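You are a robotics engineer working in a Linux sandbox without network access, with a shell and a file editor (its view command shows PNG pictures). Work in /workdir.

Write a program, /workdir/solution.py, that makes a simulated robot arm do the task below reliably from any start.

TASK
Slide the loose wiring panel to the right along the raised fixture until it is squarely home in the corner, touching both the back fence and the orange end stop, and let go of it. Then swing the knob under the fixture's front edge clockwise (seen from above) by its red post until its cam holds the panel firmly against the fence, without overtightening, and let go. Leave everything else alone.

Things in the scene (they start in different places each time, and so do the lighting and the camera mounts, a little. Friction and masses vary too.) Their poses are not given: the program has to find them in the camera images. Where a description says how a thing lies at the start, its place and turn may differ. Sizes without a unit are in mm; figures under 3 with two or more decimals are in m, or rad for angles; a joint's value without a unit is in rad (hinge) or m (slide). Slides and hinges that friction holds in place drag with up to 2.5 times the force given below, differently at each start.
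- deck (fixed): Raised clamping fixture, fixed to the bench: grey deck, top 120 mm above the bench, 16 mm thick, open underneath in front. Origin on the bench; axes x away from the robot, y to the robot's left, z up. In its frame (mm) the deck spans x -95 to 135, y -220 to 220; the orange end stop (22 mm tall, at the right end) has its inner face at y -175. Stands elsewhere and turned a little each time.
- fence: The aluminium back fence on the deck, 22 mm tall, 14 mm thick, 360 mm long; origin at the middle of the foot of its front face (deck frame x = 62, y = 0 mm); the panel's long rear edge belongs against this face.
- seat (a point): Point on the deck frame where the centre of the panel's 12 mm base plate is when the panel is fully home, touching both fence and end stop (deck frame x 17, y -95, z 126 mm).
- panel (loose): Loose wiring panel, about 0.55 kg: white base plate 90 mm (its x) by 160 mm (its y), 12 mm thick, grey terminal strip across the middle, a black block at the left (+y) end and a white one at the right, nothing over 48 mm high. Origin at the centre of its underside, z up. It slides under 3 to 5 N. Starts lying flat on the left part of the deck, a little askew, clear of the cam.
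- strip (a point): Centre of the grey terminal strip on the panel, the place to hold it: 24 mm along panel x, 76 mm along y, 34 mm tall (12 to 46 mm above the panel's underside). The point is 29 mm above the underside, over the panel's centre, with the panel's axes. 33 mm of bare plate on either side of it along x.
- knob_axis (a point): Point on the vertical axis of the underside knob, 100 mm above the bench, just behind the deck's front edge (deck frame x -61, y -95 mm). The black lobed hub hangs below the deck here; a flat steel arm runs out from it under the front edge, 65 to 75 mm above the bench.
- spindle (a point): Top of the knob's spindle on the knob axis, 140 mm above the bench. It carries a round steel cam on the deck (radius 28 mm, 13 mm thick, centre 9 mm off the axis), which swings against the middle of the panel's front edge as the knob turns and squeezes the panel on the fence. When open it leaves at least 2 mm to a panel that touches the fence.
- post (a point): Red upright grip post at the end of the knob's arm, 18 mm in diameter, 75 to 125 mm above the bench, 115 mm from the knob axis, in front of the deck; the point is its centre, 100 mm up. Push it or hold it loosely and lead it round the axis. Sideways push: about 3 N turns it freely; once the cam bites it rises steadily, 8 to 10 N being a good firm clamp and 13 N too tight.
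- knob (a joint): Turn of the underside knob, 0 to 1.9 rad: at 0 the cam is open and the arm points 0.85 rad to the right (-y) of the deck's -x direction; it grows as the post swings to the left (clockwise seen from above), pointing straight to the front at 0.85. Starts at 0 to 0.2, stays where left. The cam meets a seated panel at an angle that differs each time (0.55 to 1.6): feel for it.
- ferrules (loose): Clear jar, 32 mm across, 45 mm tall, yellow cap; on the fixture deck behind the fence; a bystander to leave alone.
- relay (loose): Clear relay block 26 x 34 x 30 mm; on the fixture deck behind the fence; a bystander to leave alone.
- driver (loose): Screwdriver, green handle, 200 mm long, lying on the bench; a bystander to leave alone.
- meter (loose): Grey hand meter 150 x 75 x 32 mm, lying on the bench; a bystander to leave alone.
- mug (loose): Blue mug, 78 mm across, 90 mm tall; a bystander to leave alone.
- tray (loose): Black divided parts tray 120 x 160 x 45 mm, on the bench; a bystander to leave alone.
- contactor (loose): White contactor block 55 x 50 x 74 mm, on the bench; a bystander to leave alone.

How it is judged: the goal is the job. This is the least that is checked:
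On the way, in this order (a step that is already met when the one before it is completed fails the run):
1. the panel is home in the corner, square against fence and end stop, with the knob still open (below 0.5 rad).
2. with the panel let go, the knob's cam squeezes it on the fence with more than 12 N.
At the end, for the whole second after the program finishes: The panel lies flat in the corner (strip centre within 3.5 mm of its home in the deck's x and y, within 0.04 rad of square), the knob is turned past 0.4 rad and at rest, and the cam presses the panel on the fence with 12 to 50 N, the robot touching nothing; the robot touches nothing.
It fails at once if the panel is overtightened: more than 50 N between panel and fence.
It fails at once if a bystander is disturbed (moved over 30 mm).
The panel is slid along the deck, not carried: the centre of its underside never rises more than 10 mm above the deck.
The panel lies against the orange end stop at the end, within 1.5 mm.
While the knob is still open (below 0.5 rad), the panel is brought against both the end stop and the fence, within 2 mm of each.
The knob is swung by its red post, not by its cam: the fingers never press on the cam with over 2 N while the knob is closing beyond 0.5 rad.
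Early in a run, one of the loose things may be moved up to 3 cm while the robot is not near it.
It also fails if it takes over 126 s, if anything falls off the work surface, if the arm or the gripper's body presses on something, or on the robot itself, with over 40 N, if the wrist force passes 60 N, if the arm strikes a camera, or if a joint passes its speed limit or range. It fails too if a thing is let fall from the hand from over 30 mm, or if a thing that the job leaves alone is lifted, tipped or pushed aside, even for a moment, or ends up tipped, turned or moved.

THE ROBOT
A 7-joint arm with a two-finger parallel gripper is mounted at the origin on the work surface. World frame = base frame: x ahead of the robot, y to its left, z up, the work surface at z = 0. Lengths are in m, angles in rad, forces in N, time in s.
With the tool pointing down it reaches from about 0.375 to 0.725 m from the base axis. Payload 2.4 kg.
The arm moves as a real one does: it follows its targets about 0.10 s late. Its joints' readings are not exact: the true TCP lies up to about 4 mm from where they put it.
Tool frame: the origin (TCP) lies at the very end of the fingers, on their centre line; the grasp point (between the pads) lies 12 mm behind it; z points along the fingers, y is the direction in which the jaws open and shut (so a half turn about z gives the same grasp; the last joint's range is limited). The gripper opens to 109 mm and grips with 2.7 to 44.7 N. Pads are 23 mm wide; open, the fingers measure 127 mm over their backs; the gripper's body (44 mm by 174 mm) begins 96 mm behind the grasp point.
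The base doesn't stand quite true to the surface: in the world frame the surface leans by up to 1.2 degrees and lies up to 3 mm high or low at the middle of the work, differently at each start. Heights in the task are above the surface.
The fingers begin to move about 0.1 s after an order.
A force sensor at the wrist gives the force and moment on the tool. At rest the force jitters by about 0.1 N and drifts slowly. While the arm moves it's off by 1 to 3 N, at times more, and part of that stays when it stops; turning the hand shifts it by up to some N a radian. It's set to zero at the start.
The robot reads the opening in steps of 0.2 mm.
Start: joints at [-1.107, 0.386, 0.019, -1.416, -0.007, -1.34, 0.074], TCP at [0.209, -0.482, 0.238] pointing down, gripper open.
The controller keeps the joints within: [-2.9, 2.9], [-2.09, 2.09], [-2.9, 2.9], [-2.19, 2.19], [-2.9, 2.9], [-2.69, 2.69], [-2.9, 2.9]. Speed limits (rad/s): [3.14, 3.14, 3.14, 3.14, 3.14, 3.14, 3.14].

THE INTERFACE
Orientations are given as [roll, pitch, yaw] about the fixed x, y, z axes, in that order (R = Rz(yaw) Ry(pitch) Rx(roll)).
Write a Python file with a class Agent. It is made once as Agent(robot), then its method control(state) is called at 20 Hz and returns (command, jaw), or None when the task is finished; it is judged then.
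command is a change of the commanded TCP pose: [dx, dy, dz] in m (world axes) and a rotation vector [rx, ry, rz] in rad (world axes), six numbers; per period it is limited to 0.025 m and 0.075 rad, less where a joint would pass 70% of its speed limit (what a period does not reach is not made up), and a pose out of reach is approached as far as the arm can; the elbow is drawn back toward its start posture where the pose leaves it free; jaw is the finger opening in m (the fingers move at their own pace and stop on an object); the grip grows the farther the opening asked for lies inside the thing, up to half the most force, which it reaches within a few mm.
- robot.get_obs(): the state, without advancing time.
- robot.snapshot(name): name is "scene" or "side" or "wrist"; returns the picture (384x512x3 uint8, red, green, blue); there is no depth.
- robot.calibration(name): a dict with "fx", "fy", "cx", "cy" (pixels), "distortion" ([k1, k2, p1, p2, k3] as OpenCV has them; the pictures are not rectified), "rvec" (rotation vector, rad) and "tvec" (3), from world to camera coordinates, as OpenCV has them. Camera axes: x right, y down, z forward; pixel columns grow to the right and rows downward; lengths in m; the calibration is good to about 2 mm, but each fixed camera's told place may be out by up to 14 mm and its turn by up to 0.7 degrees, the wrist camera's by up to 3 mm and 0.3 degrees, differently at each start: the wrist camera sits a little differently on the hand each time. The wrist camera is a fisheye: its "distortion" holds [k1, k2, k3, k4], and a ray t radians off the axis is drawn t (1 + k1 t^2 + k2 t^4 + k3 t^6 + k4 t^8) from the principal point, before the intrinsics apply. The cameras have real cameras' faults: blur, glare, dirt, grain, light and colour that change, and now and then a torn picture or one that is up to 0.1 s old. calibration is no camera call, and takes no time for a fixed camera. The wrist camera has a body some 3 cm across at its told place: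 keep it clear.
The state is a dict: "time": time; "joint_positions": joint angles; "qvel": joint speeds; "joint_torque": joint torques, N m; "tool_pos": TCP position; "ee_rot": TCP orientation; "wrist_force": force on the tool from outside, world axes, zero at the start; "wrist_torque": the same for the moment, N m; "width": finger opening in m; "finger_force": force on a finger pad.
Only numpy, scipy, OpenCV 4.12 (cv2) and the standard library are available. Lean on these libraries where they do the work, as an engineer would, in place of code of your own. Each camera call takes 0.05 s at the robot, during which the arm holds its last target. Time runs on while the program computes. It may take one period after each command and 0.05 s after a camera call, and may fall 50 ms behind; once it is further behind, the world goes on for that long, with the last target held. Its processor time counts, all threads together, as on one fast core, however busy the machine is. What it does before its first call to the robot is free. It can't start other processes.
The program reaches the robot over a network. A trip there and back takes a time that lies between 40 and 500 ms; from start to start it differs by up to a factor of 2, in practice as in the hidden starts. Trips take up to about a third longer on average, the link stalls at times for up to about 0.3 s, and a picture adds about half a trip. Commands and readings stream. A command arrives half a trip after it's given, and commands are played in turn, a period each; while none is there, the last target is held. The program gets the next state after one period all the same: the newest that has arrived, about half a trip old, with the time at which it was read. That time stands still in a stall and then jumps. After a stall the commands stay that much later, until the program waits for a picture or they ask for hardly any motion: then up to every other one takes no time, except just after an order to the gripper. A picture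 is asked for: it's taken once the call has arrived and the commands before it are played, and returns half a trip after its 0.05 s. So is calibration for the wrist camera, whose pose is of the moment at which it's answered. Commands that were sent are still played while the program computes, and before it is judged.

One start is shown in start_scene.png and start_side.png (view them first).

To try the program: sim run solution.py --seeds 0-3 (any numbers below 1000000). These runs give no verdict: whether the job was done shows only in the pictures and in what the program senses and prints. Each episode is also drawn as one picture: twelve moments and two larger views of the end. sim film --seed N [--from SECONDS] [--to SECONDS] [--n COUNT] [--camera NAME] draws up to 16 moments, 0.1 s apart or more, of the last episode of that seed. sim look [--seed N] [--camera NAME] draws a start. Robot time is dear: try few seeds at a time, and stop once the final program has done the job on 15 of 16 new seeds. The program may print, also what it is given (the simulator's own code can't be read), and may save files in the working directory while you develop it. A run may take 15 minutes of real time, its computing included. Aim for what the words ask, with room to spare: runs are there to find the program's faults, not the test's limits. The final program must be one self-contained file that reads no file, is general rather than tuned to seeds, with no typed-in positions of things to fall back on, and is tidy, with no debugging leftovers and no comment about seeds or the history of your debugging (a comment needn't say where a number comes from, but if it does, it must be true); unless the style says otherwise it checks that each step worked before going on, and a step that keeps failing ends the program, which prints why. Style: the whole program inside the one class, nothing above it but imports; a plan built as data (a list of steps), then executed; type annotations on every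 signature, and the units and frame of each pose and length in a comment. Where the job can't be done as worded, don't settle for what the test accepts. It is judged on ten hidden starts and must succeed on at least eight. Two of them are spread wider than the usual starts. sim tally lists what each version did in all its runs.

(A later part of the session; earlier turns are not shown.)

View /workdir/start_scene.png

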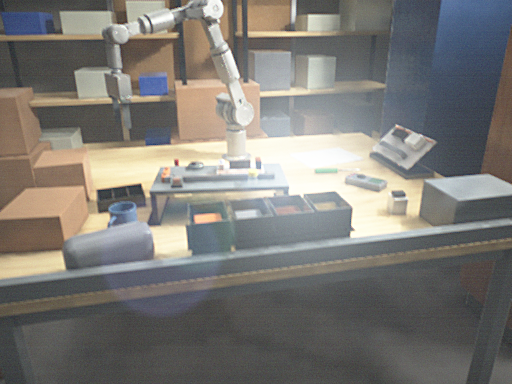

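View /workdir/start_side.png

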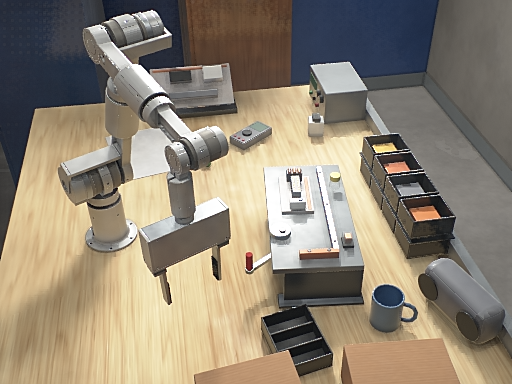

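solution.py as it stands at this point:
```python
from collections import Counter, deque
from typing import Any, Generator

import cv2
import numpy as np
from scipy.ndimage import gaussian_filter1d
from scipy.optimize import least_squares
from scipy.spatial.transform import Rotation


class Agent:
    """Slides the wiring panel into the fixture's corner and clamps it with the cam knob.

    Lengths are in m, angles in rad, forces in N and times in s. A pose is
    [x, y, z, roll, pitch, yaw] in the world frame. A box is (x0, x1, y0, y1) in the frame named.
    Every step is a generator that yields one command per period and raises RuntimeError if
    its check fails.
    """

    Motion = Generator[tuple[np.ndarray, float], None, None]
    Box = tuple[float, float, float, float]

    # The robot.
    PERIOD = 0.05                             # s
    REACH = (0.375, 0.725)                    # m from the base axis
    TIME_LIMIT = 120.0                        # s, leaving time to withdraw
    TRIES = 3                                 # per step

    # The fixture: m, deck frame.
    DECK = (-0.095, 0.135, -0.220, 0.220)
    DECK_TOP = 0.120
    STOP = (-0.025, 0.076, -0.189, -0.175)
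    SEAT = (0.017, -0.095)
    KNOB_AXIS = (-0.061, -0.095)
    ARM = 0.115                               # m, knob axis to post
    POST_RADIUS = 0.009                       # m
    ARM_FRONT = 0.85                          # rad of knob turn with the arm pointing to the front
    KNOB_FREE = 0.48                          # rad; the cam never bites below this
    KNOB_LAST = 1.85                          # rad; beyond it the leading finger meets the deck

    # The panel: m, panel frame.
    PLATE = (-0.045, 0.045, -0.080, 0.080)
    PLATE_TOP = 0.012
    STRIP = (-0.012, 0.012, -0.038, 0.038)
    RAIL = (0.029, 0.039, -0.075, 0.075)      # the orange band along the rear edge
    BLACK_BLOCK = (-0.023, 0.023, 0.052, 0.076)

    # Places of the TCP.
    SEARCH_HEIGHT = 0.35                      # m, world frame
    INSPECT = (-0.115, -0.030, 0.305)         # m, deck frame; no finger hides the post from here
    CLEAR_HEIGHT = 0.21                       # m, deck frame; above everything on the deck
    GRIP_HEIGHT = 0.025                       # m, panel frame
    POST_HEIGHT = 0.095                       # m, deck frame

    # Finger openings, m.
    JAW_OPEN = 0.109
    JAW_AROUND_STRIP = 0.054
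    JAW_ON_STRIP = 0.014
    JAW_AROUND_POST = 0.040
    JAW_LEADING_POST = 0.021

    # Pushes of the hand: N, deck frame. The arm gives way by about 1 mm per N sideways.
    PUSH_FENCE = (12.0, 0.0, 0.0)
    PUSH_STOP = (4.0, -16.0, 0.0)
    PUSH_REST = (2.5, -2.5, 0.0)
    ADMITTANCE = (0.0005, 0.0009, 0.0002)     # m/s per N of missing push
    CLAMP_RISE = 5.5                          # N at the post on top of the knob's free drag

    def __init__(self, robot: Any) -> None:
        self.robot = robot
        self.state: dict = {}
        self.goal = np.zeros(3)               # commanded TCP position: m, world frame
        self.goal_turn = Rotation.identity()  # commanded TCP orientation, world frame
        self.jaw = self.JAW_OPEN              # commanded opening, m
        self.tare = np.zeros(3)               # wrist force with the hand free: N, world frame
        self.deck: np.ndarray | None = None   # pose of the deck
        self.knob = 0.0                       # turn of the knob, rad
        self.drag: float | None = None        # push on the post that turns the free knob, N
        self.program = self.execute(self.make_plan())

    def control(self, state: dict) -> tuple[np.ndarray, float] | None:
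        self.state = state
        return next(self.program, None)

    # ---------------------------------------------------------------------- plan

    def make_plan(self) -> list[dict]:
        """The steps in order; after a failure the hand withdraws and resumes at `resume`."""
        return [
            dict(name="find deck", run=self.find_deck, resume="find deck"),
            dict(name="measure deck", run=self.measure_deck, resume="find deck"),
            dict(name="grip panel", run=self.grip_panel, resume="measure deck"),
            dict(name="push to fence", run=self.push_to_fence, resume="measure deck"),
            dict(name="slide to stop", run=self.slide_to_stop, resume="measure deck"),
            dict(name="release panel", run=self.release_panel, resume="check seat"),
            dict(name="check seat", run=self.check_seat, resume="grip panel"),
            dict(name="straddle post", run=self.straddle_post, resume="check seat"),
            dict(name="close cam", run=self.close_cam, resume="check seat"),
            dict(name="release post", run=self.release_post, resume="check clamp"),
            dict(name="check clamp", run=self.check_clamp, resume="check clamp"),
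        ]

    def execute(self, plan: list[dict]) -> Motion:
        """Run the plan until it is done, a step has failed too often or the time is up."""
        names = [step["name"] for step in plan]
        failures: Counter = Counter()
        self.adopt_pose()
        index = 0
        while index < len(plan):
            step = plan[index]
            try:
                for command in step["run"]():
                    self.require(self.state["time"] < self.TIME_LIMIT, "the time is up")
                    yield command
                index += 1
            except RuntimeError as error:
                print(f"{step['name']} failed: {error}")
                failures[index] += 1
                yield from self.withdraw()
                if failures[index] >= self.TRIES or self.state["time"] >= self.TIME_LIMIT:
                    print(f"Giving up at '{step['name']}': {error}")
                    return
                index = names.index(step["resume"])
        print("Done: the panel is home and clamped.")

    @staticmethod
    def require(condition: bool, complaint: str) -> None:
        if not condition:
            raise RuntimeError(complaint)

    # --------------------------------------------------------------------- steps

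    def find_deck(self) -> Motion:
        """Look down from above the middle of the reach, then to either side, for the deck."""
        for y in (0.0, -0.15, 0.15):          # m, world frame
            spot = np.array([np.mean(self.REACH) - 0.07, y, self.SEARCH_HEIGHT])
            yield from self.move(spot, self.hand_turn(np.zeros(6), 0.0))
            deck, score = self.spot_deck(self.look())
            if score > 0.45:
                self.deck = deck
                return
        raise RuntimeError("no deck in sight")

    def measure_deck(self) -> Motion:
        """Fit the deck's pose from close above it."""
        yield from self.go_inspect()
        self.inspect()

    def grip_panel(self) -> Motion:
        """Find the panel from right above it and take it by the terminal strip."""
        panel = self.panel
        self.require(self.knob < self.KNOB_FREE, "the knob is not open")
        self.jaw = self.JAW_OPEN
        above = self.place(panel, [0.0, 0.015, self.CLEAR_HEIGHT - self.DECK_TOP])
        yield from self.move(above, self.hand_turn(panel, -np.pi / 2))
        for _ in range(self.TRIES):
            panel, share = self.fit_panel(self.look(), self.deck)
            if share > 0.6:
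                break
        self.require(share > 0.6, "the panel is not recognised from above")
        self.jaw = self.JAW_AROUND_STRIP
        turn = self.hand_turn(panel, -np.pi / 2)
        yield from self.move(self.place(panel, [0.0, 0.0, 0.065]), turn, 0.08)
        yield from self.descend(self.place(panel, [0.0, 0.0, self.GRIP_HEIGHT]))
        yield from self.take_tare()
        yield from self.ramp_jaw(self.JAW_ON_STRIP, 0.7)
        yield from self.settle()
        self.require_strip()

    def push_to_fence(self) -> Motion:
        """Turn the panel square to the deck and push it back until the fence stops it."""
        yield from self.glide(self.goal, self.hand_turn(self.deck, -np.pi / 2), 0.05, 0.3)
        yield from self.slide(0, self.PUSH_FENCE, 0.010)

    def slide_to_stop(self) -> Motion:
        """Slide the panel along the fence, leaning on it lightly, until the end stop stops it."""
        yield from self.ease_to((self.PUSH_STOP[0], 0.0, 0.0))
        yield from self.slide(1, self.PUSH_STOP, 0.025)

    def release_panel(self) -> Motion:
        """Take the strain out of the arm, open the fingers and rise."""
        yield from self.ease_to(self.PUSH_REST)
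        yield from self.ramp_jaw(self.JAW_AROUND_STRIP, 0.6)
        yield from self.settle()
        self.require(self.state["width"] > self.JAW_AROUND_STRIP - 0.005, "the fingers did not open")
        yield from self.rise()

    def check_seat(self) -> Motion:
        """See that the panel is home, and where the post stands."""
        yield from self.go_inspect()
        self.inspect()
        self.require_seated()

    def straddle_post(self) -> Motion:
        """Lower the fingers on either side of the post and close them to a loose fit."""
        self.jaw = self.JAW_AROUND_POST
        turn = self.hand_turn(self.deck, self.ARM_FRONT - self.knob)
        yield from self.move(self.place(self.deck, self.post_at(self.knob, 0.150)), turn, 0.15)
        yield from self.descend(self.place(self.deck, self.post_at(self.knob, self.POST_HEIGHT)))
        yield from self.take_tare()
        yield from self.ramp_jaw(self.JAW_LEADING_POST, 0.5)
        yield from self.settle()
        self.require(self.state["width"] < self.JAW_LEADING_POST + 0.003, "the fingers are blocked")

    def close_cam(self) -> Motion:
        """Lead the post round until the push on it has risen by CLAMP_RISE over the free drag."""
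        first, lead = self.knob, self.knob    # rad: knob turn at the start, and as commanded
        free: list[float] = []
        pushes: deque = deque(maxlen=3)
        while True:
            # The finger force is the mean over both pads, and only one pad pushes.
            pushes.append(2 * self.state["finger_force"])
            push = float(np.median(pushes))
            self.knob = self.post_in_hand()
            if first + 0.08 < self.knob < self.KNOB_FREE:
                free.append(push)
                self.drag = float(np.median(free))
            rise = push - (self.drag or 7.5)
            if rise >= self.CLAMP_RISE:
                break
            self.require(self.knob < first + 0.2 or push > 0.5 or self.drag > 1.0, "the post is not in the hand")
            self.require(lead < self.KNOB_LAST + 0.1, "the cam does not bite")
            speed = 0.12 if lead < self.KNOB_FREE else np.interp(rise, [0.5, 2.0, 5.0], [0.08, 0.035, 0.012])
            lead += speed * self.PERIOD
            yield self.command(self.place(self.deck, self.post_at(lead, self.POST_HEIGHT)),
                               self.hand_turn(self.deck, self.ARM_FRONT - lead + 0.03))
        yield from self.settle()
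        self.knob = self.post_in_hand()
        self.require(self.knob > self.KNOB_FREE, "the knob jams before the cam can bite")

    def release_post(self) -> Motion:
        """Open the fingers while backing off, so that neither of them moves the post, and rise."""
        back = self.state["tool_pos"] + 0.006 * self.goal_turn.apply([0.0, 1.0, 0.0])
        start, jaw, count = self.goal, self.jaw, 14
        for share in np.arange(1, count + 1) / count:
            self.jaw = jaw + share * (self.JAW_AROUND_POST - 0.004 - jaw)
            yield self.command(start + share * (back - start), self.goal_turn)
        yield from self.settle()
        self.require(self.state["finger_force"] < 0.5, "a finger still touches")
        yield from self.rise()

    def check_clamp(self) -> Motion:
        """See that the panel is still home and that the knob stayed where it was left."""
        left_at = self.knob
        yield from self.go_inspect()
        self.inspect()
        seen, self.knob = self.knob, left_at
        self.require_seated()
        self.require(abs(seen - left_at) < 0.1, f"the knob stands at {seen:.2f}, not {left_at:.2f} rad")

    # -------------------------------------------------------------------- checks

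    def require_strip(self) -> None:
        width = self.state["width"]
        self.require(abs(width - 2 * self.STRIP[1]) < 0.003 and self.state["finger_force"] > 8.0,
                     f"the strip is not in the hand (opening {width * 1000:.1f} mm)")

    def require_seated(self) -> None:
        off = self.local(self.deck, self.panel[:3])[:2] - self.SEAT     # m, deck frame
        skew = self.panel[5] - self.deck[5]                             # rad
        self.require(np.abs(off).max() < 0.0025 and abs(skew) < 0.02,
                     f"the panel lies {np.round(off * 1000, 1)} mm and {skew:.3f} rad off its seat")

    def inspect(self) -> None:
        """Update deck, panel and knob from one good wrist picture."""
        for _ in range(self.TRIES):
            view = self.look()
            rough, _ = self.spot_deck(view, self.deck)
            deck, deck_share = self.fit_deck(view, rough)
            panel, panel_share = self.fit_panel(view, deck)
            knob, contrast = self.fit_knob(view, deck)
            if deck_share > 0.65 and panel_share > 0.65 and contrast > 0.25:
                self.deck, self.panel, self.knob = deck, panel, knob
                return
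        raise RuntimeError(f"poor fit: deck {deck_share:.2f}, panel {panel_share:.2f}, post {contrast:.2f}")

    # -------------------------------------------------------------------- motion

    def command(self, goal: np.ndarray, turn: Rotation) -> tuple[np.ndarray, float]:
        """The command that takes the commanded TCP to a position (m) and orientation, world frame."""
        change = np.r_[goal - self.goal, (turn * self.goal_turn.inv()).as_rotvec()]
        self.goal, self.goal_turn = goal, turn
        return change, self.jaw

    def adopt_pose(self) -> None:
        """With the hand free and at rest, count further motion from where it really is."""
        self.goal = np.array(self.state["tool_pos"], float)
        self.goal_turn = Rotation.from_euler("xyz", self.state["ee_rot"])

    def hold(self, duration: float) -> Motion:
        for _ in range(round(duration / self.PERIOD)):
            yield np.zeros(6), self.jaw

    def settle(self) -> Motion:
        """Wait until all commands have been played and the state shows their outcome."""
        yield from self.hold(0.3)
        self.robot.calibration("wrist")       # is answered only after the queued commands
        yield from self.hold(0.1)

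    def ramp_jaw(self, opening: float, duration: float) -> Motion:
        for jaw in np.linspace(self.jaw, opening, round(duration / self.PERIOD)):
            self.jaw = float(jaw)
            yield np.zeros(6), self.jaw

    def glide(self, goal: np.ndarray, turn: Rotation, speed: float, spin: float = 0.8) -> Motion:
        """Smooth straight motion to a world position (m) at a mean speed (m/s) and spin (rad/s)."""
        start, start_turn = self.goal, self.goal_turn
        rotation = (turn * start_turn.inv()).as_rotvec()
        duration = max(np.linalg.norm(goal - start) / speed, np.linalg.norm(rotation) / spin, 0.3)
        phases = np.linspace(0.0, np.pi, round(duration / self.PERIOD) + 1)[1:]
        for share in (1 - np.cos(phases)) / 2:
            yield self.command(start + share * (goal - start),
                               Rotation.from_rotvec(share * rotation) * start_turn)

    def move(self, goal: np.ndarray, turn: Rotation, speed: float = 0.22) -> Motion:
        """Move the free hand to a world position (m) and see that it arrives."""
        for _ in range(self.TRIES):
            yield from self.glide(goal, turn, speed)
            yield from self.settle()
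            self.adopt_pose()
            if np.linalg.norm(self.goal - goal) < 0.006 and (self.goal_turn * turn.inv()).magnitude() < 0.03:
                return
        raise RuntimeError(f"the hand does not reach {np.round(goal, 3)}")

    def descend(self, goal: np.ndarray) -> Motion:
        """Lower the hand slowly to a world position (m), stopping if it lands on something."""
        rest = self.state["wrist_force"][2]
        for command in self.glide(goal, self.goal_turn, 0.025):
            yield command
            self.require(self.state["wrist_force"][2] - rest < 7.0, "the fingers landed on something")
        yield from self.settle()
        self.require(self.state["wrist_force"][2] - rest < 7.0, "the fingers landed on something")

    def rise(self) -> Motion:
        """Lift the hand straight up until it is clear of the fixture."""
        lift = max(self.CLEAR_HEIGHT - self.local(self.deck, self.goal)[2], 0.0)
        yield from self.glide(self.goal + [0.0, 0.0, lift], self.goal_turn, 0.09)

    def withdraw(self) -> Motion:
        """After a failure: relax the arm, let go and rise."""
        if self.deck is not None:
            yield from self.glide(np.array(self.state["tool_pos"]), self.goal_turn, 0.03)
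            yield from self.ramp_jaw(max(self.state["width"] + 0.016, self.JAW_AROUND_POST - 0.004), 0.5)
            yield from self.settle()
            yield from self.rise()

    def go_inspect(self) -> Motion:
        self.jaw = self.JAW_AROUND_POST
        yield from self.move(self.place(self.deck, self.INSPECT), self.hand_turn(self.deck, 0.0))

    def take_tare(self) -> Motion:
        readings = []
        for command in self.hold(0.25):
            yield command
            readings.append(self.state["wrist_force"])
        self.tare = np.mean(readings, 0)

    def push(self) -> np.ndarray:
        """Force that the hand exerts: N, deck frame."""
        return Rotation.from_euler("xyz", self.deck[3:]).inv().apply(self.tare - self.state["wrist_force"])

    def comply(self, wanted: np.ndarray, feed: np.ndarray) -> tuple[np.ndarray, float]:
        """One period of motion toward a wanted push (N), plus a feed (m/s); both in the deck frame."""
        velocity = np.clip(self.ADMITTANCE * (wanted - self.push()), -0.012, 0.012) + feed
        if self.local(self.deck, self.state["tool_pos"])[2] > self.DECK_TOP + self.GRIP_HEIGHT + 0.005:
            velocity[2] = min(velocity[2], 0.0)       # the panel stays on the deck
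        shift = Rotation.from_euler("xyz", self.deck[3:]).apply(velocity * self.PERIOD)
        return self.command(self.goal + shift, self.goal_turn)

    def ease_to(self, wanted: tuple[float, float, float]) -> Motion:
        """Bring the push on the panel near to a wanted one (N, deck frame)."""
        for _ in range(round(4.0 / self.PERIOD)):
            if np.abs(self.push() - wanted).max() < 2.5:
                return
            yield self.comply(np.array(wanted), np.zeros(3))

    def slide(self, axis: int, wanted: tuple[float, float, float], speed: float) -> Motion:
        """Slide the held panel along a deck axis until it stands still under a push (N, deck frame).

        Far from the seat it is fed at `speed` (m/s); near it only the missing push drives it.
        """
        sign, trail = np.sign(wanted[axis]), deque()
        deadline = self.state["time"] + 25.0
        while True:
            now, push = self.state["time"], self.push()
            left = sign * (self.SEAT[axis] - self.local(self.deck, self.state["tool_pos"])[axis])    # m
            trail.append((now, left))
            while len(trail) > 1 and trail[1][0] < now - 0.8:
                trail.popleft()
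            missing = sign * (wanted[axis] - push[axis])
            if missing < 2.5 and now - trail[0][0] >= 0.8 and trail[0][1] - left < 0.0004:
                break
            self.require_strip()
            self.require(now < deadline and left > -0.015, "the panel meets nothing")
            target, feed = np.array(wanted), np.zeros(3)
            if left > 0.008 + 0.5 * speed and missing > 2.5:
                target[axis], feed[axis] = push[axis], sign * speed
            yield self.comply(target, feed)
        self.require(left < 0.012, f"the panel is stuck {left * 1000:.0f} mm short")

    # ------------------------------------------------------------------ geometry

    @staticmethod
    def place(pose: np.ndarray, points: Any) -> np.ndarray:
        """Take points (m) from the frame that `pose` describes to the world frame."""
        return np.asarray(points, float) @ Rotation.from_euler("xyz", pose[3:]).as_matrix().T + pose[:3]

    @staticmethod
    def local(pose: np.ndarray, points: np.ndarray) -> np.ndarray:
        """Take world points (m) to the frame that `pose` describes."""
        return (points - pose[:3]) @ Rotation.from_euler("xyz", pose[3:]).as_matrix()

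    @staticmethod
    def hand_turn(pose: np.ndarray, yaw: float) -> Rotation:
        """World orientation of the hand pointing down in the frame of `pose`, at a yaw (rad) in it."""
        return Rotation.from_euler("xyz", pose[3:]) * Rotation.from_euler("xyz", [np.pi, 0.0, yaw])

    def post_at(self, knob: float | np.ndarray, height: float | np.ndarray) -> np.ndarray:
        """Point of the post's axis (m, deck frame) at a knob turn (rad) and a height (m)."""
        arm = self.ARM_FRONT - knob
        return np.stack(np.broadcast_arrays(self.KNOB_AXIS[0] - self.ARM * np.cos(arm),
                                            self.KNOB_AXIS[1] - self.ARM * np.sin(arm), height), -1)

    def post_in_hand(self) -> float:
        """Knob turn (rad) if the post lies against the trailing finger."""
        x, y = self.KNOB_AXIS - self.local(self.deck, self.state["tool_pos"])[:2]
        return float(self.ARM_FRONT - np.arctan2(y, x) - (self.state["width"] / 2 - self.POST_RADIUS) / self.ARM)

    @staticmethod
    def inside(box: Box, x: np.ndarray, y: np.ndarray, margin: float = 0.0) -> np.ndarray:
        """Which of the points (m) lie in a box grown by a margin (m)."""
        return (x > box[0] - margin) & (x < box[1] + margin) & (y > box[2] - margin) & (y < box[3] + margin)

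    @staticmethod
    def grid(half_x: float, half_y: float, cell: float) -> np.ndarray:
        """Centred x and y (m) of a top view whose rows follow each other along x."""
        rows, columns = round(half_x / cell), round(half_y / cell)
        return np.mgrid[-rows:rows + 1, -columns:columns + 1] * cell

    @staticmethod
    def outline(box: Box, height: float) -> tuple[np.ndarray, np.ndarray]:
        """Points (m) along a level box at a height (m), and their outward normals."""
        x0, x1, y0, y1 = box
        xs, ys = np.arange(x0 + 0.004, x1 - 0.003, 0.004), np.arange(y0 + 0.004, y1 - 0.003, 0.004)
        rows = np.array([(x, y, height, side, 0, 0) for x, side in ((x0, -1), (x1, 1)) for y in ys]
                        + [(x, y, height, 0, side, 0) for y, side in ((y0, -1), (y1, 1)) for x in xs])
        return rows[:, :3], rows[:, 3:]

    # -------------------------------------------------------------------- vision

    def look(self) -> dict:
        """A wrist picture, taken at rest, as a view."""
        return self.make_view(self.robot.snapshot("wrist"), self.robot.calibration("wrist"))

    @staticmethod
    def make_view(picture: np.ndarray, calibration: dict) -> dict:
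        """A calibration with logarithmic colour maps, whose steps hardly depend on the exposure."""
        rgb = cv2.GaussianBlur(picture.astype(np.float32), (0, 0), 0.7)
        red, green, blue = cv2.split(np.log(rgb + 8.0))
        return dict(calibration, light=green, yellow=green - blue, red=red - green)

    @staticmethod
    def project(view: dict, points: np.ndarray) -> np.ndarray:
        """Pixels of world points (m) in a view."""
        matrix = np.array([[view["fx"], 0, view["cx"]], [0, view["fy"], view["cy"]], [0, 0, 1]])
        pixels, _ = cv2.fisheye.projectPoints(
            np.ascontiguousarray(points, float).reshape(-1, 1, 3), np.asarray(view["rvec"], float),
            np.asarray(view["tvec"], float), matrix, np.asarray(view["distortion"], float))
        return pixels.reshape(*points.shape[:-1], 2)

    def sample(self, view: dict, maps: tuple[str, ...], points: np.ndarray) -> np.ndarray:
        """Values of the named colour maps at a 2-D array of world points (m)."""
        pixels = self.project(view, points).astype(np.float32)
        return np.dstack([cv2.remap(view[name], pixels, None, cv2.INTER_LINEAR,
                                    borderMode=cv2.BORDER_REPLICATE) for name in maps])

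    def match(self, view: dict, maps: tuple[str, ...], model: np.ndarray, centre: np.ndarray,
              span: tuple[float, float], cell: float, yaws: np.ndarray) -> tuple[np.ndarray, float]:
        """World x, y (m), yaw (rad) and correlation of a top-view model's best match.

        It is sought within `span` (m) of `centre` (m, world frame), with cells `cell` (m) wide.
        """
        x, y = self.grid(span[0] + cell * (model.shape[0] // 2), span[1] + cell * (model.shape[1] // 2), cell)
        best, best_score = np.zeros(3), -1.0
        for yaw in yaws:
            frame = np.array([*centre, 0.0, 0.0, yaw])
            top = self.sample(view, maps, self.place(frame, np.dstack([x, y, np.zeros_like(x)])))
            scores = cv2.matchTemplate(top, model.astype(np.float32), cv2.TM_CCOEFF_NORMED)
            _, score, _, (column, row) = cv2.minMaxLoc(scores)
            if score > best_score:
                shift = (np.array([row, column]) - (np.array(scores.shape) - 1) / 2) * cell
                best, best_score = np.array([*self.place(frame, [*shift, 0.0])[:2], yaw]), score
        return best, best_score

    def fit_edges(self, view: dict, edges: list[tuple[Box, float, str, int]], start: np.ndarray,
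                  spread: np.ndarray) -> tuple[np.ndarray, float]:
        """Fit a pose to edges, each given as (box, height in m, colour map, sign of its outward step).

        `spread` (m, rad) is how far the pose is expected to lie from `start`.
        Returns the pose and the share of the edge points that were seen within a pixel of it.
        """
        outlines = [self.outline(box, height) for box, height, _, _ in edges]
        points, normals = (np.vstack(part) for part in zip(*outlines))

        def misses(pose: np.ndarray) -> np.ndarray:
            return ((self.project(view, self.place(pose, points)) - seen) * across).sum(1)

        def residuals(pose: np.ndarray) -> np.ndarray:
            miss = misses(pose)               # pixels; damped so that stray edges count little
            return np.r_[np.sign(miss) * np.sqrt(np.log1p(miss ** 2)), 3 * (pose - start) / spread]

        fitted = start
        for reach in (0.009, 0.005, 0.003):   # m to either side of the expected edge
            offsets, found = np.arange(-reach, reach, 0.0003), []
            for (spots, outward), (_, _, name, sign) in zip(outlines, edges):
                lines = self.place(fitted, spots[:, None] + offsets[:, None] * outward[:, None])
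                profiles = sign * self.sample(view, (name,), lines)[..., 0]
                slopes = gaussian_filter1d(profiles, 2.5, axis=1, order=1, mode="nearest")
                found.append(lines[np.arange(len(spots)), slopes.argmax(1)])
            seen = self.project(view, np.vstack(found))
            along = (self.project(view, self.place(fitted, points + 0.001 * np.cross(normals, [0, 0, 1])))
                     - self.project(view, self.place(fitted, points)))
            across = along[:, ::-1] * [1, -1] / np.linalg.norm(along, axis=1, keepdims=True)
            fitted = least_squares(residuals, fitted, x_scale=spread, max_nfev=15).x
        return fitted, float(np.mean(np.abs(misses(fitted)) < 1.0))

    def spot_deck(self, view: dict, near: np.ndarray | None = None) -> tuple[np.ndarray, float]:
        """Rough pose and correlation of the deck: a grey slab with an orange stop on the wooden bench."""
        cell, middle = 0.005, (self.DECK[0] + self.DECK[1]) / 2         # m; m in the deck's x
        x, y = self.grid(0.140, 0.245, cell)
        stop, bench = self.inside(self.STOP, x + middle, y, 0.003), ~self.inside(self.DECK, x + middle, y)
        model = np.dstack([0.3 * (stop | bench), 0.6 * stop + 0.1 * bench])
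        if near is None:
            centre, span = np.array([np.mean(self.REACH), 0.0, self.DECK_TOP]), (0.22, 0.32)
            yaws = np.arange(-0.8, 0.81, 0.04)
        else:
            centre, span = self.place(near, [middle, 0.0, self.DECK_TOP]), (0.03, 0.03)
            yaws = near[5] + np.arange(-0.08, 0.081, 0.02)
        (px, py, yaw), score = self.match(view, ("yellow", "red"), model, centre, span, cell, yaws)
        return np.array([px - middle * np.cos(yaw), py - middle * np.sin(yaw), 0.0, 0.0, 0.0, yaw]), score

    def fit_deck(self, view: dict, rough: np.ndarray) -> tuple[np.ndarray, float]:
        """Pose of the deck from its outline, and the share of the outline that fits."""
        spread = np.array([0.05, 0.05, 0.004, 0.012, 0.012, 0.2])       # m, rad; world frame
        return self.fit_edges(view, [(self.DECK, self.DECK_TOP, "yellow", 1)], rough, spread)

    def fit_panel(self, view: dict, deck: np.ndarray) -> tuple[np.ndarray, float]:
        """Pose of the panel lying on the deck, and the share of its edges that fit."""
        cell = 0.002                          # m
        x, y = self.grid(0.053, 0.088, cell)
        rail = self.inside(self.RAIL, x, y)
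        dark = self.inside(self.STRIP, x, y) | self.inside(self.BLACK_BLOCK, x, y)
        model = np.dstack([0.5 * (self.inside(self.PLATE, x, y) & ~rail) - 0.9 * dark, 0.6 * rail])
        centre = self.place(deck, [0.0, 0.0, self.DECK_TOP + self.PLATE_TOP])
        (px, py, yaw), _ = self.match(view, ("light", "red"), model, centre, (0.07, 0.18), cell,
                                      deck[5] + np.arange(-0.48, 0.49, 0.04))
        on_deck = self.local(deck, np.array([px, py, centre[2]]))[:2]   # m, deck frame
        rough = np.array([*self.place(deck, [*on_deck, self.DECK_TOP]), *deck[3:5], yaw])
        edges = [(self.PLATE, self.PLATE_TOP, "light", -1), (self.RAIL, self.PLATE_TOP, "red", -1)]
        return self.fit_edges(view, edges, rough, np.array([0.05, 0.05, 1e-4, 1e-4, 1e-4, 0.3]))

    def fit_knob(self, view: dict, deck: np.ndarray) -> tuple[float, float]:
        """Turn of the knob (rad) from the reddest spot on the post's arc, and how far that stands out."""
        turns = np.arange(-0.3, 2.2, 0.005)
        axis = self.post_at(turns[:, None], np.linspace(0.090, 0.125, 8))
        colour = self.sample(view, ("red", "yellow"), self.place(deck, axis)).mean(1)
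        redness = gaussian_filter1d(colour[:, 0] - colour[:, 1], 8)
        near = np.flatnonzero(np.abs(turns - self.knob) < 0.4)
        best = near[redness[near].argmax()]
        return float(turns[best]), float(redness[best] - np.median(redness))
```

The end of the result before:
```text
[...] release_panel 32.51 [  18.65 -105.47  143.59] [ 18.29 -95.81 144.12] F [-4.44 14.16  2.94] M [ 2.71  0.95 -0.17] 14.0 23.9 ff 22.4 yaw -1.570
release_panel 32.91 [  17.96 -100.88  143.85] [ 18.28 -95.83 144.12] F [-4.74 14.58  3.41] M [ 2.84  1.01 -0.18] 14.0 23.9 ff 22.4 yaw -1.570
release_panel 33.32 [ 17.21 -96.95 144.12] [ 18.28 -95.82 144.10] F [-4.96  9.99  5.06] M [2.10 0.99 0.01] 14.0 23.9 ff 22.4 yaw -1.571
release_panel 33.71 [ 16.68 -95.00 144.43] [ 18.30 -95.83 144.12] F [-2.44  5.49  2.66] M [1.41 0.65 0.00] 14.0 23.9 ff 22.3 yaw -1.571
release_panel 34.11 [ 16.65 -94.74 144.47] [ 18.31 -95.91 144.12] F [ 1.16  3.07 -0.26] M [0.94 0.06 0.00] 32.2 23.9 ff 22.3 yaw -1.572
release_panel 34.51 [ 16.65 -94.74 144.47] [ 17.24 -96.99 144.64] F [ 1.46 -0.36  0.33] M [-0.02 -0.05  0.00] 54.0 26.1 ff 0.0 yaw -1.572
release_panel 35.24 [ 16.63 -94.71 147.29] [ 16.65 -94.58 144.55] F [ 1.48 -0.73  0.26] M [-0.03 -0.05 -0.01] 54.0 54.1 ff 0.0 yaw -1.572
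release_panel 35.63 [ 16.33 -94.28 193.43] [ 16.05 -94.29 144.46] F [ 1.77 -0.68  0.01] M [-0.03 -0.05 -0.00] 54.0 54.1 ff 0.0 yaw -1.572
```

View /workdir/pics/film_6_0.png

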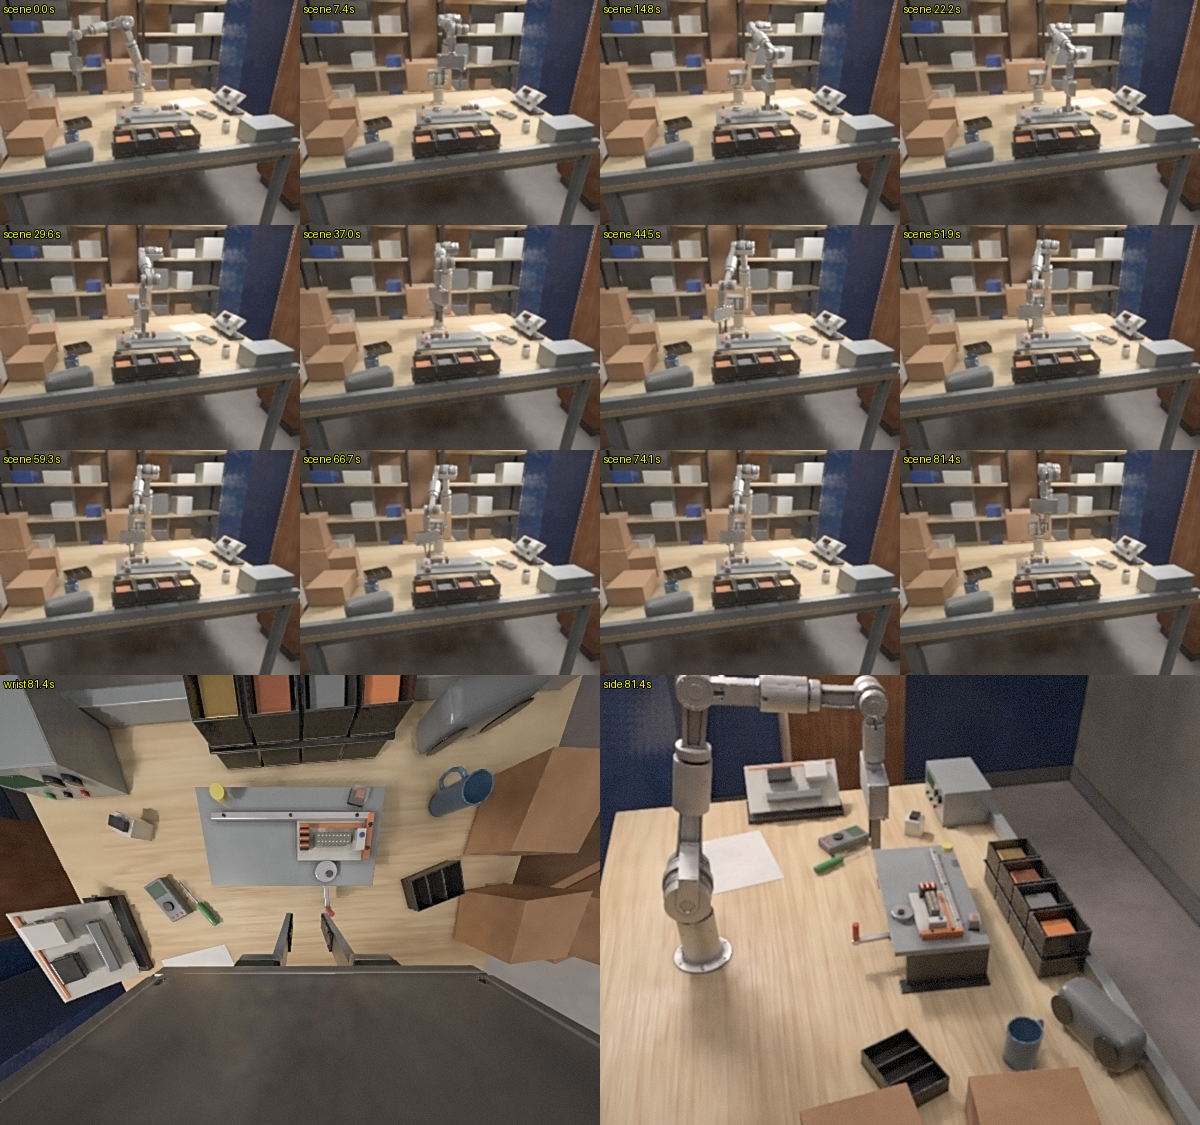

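```bash
cd /workdir; cat > dev/ed1.py <<'E'
s=open('solution.py').read()
def rep(a,b):
    global s
    assert s.count(a)==1,a
    s=s.replace(a,b)
rep("    PUSH_REST = (2.5, -2.5, 0.0)\n","")
rep("CLAMP_RISE = 5.5                          # N at the post on top of the knob's free drag",
"CLAMP_RISE = 5.8                          # N at the post on top of the knob's free drag\n    MOST_DRAG = 7.5                           # N at the post")
rep("        self.knob = 0.0                       # turn of the knob, rad\n        self.drag: float | None = None        # push",
"        self.panel = np.zeros(6)              # pose of the panel\n        self.knob = 0.0                       # turn of the knob, rad\n        self.drag = self.MOST_DRAG            # push")
rep("        yield from self.ease_to((self.PUSH_STOP[0], 0.0, 0.0))\n","        yield from self.relax((0.0005, 0.0, -0.0005))\n")
rep("        yield from self.ease_to(self.PUSH_REST)\n","        yield from self.relax((0.0005, -0.0015, 0.0))\n")
a=s.index("    def ease_to"); b=s.index("    def slide(self")
s=s[:a]+'''    def relax(self, lean: tuple[float, float, float] = (0.0, 0.0, 0.0)) -> Motion:
        """Take the strain out of the arm: aim at where the hand is, plus a lean (m, deck frame)."""
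        here = self.local(self.deck, self.state["tool_pos"])
        yield from self.glide(self.place(self.deck, here + lean), self.goal_turn, 0.02)
        yield from self.settle()

'''+s[b:]
rep('''            yield from self.glide(np.array(self.state["tool_pos"]), self.goal_turn, 0.03)
            yield from self.ramp_jaw(max(self.state["width"] + 0.016, self.JAW_AROUND_POST - 0.004), 0.5)
''','''            yield from self.relax()
            yield from self.ramp_jaw(min(self.state["width"] + 0.016, self.JAW_OPEN), 0.5)
''')
rep('''        if self.local(self.deck, self.state["tool_pos"])[2] > self.DECK_TOP + self.GRIP_HEIGHT + 0.005:
            velocity[2] = min(velocity[2], 0.0)       # the panel stays on the deck
''','''        height = self.local(self.deck, self.state["tool_pos"])[2] - self.DECK_TOP - self.GRIP_HEIGHT   # m
        if not feed.any() or height > 0.005:
            velocity[2] = min(velocity[2], 0.0)       # the panel stays on the deck
''')
rep("PUSH_FENCE = (12.0, 0.0, 0.0)","PUSH_FENCE = (13.0, 0.0, -1.0)")
rep("PUSH_STOP = (4.0, -16.0, 0.0)","PUSH_STOP = (4.0, -18.0, -1.0)")
a=s.index("        first, lead = self.knob"); b=s.index("    def check_clamp")
s=s[:a]+'''        first, lead = self.knob, self.knob    # rad: knob turn at the start, and as commanded
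        free: list[float] = []
        pushes: deque = deque(maxlen=3)
        heard = -1.0                          # s, time of the last state
        while True:
            if self.state["time"] == heard:   # the link has stalled: do not tighten blindly
                yield from self.hold(self.PERIOD)
                continue
            heard = self.state["time"]
            pushes.append(2 * self.state["finger_force"])     # the mean of two pads, one of which pushes
            push = float(np.median(pushes))
            self.knob = self.post_in_hand()
            if self.knob > first + 0.08 and push > 1.0 and self.knob < self.KNOB_FREE:
                free.append(push)
                self.drag = float(np.median(free))
            rise = push - self.drag
            if rise >= self.CLAMP_RISE:
                break
            self.require(self.knob < first + 0.2 or max(pushes) > 0.3, "the post is not in the hand")
            self.require(self.knob < self.KNOB_LAST and lead < self.knob + 0.3, "the cam does not bite")
            speed = 0.12 if lead < self.KNOB_FREE else np.interp(rise, [0.6, 2.0, 5.0], [0.08, 0.035, 0.012])
            lead += speed * self.PERIOD
            yield self.command(self.place(self.deck, self.post_at(lead, self.POST_HEIGHT)),
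                               self.hand_turn(self.deck, self.ARM_FRONT - lead + 0.04))
        yield from self.settle()
        self.knob = self.post_in_hand()
        self.require(self.knob > self.KNOB_FREE, "the knob jams before the cam can bite")

    def release_post(self) -> Motion:
        """Relax, open the fingers while backing off, so that neither moves the post, and rise."""
        yield from self.relax()
        back = self.goal + self.goal_turn.apply([0.0, 0.004, 0.0])      # 4 mm in the tool frame
        self.jaw = self.JAW_LEAVING_POST
        yield from self.hold(0.1)
        yield from self.glide(back, self.goal_turn, 0.01)
        yield from self.settle()
        self.require(self.state["finger_force"] < 0.5, "a finger still touches")
        yield from self.rise()

'''+s[b:]
rep("    JAW_LEADING_POST = 0.021\n","    JAW_LEADING_POST = 0.021\n    JAW_LEAVING_POST = 0.033\n")
rep('''self.require(np.abs(off).max() < 0.0025 and abs(skew) < 0.02,''','''gap = max(-off[0], off[1])                                      # m, to the fence or the stop
        self.require(gap < 0.002 and np.abs(off).max() < 0.005 and abs(skew) < 0.02,''')
open('solution.py','w').write(s)
E
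python3 dev/ed1.py; cat > dev/sum.py <<'E'
import pickle,sys,numpy as np
sys.path.insert(0,'/workdir')
from solution import Agent,Rotation
a=Agent(None)
for f in sys.argv[1:]:
    log,pics,dk=pickle.load(open(f,'rb')); a.deck=dk
    Rd=Rotation.from_euler('xyz',dk[3:]).as_matrix()
    sl=[l[1] for l in log if l[0] in('push_to_fence','slide_to_stop')]
    g=[l[1] for l in log if l[0]=='grip_panel' and l[1]['width']>.05]; t=g[-1]['wrist_force']
    z=np.array([a.local(dk,s['tool_pos'])[2] for s in sl]); F=np.array([(t-s['wrist_force'])@Rd for s in sl])
    k=[];p=[];r=[]
    for l in log:
        if l[0]=='close_cam': a.state=l[1]; k.append(a.post_in_hand()); p.append(2*l[1]['finger_force']); r.append(np.hypot(*(a.local(dk,l[1]['tool_pos'])[:2]-a.KNOB_AXIS)))
    if not k: continue
    k=np.array(k);p=np.array(p); d=np.median(p[(k>.3)&(k<.48)]); m=(p>d+1.5)&(k>k[-1]-.25)
    sl_=np.polyfit(k[m],p[m],1); bite=(d-sl_[1])/sl_[0]; pre=p[(k>.3)&(k<bite-.03)]
    rel=max(2*l[1]['finger_force'] for l in log if l[0] in('close_cam','release_post'))
    print(f,'z %.1f..%.1f lift%% %.0f Fz %.1f..%.1f'%((z.min()-z[0])*1e3,(z.max()-z[0])*1e3,100*np.mean(F[:,2]>4.5),F[:,2].min(),F[:,2].max()),'drag %.2f (%.2f..%.2f) bite %.2f slope %.0f rise %.2f max %.2f q4 %.2f q7 %.2f'%(d,pre.min(),pre.max(),bite,sl_[0],p[-1]-d,rel-d,min(l[1]['joint_positions'][3] for l in log),max(abs(l[1]['joint_positions'][6]) for l in log)))
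E
rm dev/r_*; cat solution.py dev/wrap.txt > dev/run.py; sim run dev/run.py --seeds 1-4; python3 dev/sum.py $(ls -tr dev/r_*)
```

```text
seed 1: ran (68.38 s, 1.18 s of it while the program computed)
  peaks (forces smoothed over 0.04 s; joint_speed as a share of its limit): {'wrist_N': 18.82, 'joint_speed': 0.44}
  printed:
      see deck [ 0.557  0.151 -0.005  0.004  0.01   0.196] panel [-23.  170.5] -0.022 knob 0.005 q [0.67 0.66 0.98 0.9  0.86]
    19.9 push to fence tcp [ 20.1  66.8 143.8] push [12.3  0.1 -7.4]
    30.7 slide to stop tcp [  16.4 -104.7  144.1] push [  5.9 -15.6  -6. ]
      see deck [ 0.558  0.146 -0.006  0.004  0.01   0.186] panel [0.8 0.4] 0.004 knob 0.005 q [0.71 0.64 0.98 0.91 0.89]
    61.2 close cam tcp [-169.4  -60.    95.8] knob 1.149 drag 5.24 push 11.00
      see deck [ 0.558  0.146 -0.006  0.004  0.009  0.186] panel [1.  0.6] 0.004 knob 1.135 q [0.65 0.98 0.89 0.89]
    66.0 check clamp tcp [-115.3  -29.5  305.3]
    Done: the panel is home and clamped.
    /workdir/dev/r_557145.pkl
seed 2: ran (70.2 s, 1.12 s of it while the program computed)
  peaks (forces smoothed over 0.04 s; joint_speed as a share of its limit): {'wrist_N': 18.84, 'joint_speed': 0.44}
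  printed:
      see deck [ 0.578 -0.102 -0.007  0.008  0.002 -0.002] panel [-17.7 164.4] -0.068 knob 0.180 q [0.66 0.71 0.98 0.91 0.71]
    20.3 push to fence tcp [ 20.5  72.5 145.3] push [11.1 -0.1 -7. ]
    29.8 slide to stop tcp [ 19.6 -93.7 143.9] push [  7.9 -15.5  -4.5]
      see deck [ 0.58  -0.101 -0.005  0.008  0.002  0.   ] panel [ 0.8 -0.9] 0.002 knob 0.180 q [0.7  0.64 0.98 0.92 0.72]
    62.3 close cam tcp [-157.2  -31.7   96.3] knob 1.419 drag 5.49 push 11.63
      see deck [ 0.579 -0.101 -0.006  0.008  0.004  0.001] panel [ 1.  -0.7] 0.001 knob 1.380 q [0.65 0.98 0.92 0.75]
    67.8 check clamp tcp [-114.2  -32.2  305.7]
    Done: the panel is home and clamped.
    /workdir/dev/r_578100.pkl
seed 3: ran (65.18 s, 1.15 s of it while the program computed)
  peaks (forces smoothed over 0.04 s; joint_speed as a share of its limit): {'wrist_N': 18.7, 'joint_speed': 0.45}
  printed:
      see deck [ 0.57  -0.036 -0.004 -0.001 -0.004  0.034] panel [-26.5 169.2] -0.080 knob 0.035 q [0.7  0.7  0.98 0.93 0.93]
    21.4 push to fence tcp [ 18.8  74.2 145.4] push [10.8  0.5 -7.3]
    31.7 slide to stop tcp [ 17.8 -97.9 144.2] push [  6.9 -15.7  -5.4]
      see deck [ 0.571 -0.035 -0.003  0.002 -0.005  0.035] panel [ 0.8 -0.8] 0.001 knob 0.040 q [0.84 0.64 0.95 0.78 0.94]
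    58.2 close cam tcp [-176.4  -82.3   94.8] knob 0.946 drag 3.74 push 10.28
      see deck [ 0.571 -0.035 -0.003  0.002 -0.005  0.036] panel [ 1.  -0.9] -0.002 knob 0.950 q [0.64 0.97 0.76 0.71]
    62.8 check clamp tcp [-115.5  -31.6  305.3]
    Done: the panel is home and clamped.
    /workdir/dev/r_570035.pkl
seed 4: ran (64.16 s, 1.15 s of it while the program computed)
  peaks (forces smoothed over 0.04 s; joint_speed as a share of its limit): {'wrist_N': 17.31, 'joint_speed': 0.4}
  printed:
      see deck [ 0.634  0.003 -0.004 -0.     0.007 -0.161] panel [-18.6 168. ] -0.079 knob 0.090 q [0.67 0.69 0.98 0.97 0.72]
    19.1 push to fence tcp [ 17.5  72.3 144.6] push [10.5  0.7 -6.3]
    29.6 slide to stop tcp [ 15.7 -96.2 145.3] push [  4.2 -15.7  -3.5]
      see deck [ 0.634  0.005 -0.005  0.001  0.008 -0.16 ] panel [0.7 0.1] 0.003 knob 0.090 q [0.78 0.65 0.98 0.9  0.73]
    57.3 close cam tcp [-173.5  -73.3   95.2] knob 1.027 drag 3.84 push 9.86
      see deck [ 0.634  0.005 -0.004  0.001  0.007 -0.16 ] panel [0.9 0.1] 0.001 knob 0.990 q [0.64 0.98 0.84 0.68]
    61.9 check clamp tcp [-116.   -31.4  305.1]
    Done: the panel is home and clamped.
    /workdir/dev/r_633004.pkl
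seed 1 drawn, picture: /workdir/pics/film_10_1.png
seed 2 drawn, picture: /workdir/pics/film_10_2.png
seed 3 drawn, picture: /workdir/pics/film_10_3.png
seed 4 drawn, picture: /workdir/pics/film_10_4.png
4 run
dev/r_570035.pkl z 0.0..2.9 lift% 10 Fz -9.7..6.5 drag 3.73 (3.16..4.11) bite 0.86 slope 72 rise 6.53 max 6.57 q4 -1.96 q7 1.75
dev/r_633004.pkl z -0.3..0.8 lift% 2 Fz -10.6..6.0 drag 3.82 (3.61..3.90) bite 0.94 slope 71 rise 6.05 max 6.15 q4 -1.86 q7 2.01
dev/r_557145.pkl z -0.3..2.3 lift% 14 Fz -11.3..6.0 drag 5.21 (4.70..5.27) bite 1.06 slope 65 rise 5.79 max 5.96 q4 -1.97 q7 1.88
dev/r_578100.pkl z -0.9..1.9 lift% 11 Fz -9.1..6.4 drag 5.47 (5.19..5.81) bite 1.35 slope 81 rise 6.16 max 6.19 q4 -1.89 q7 1.65
```

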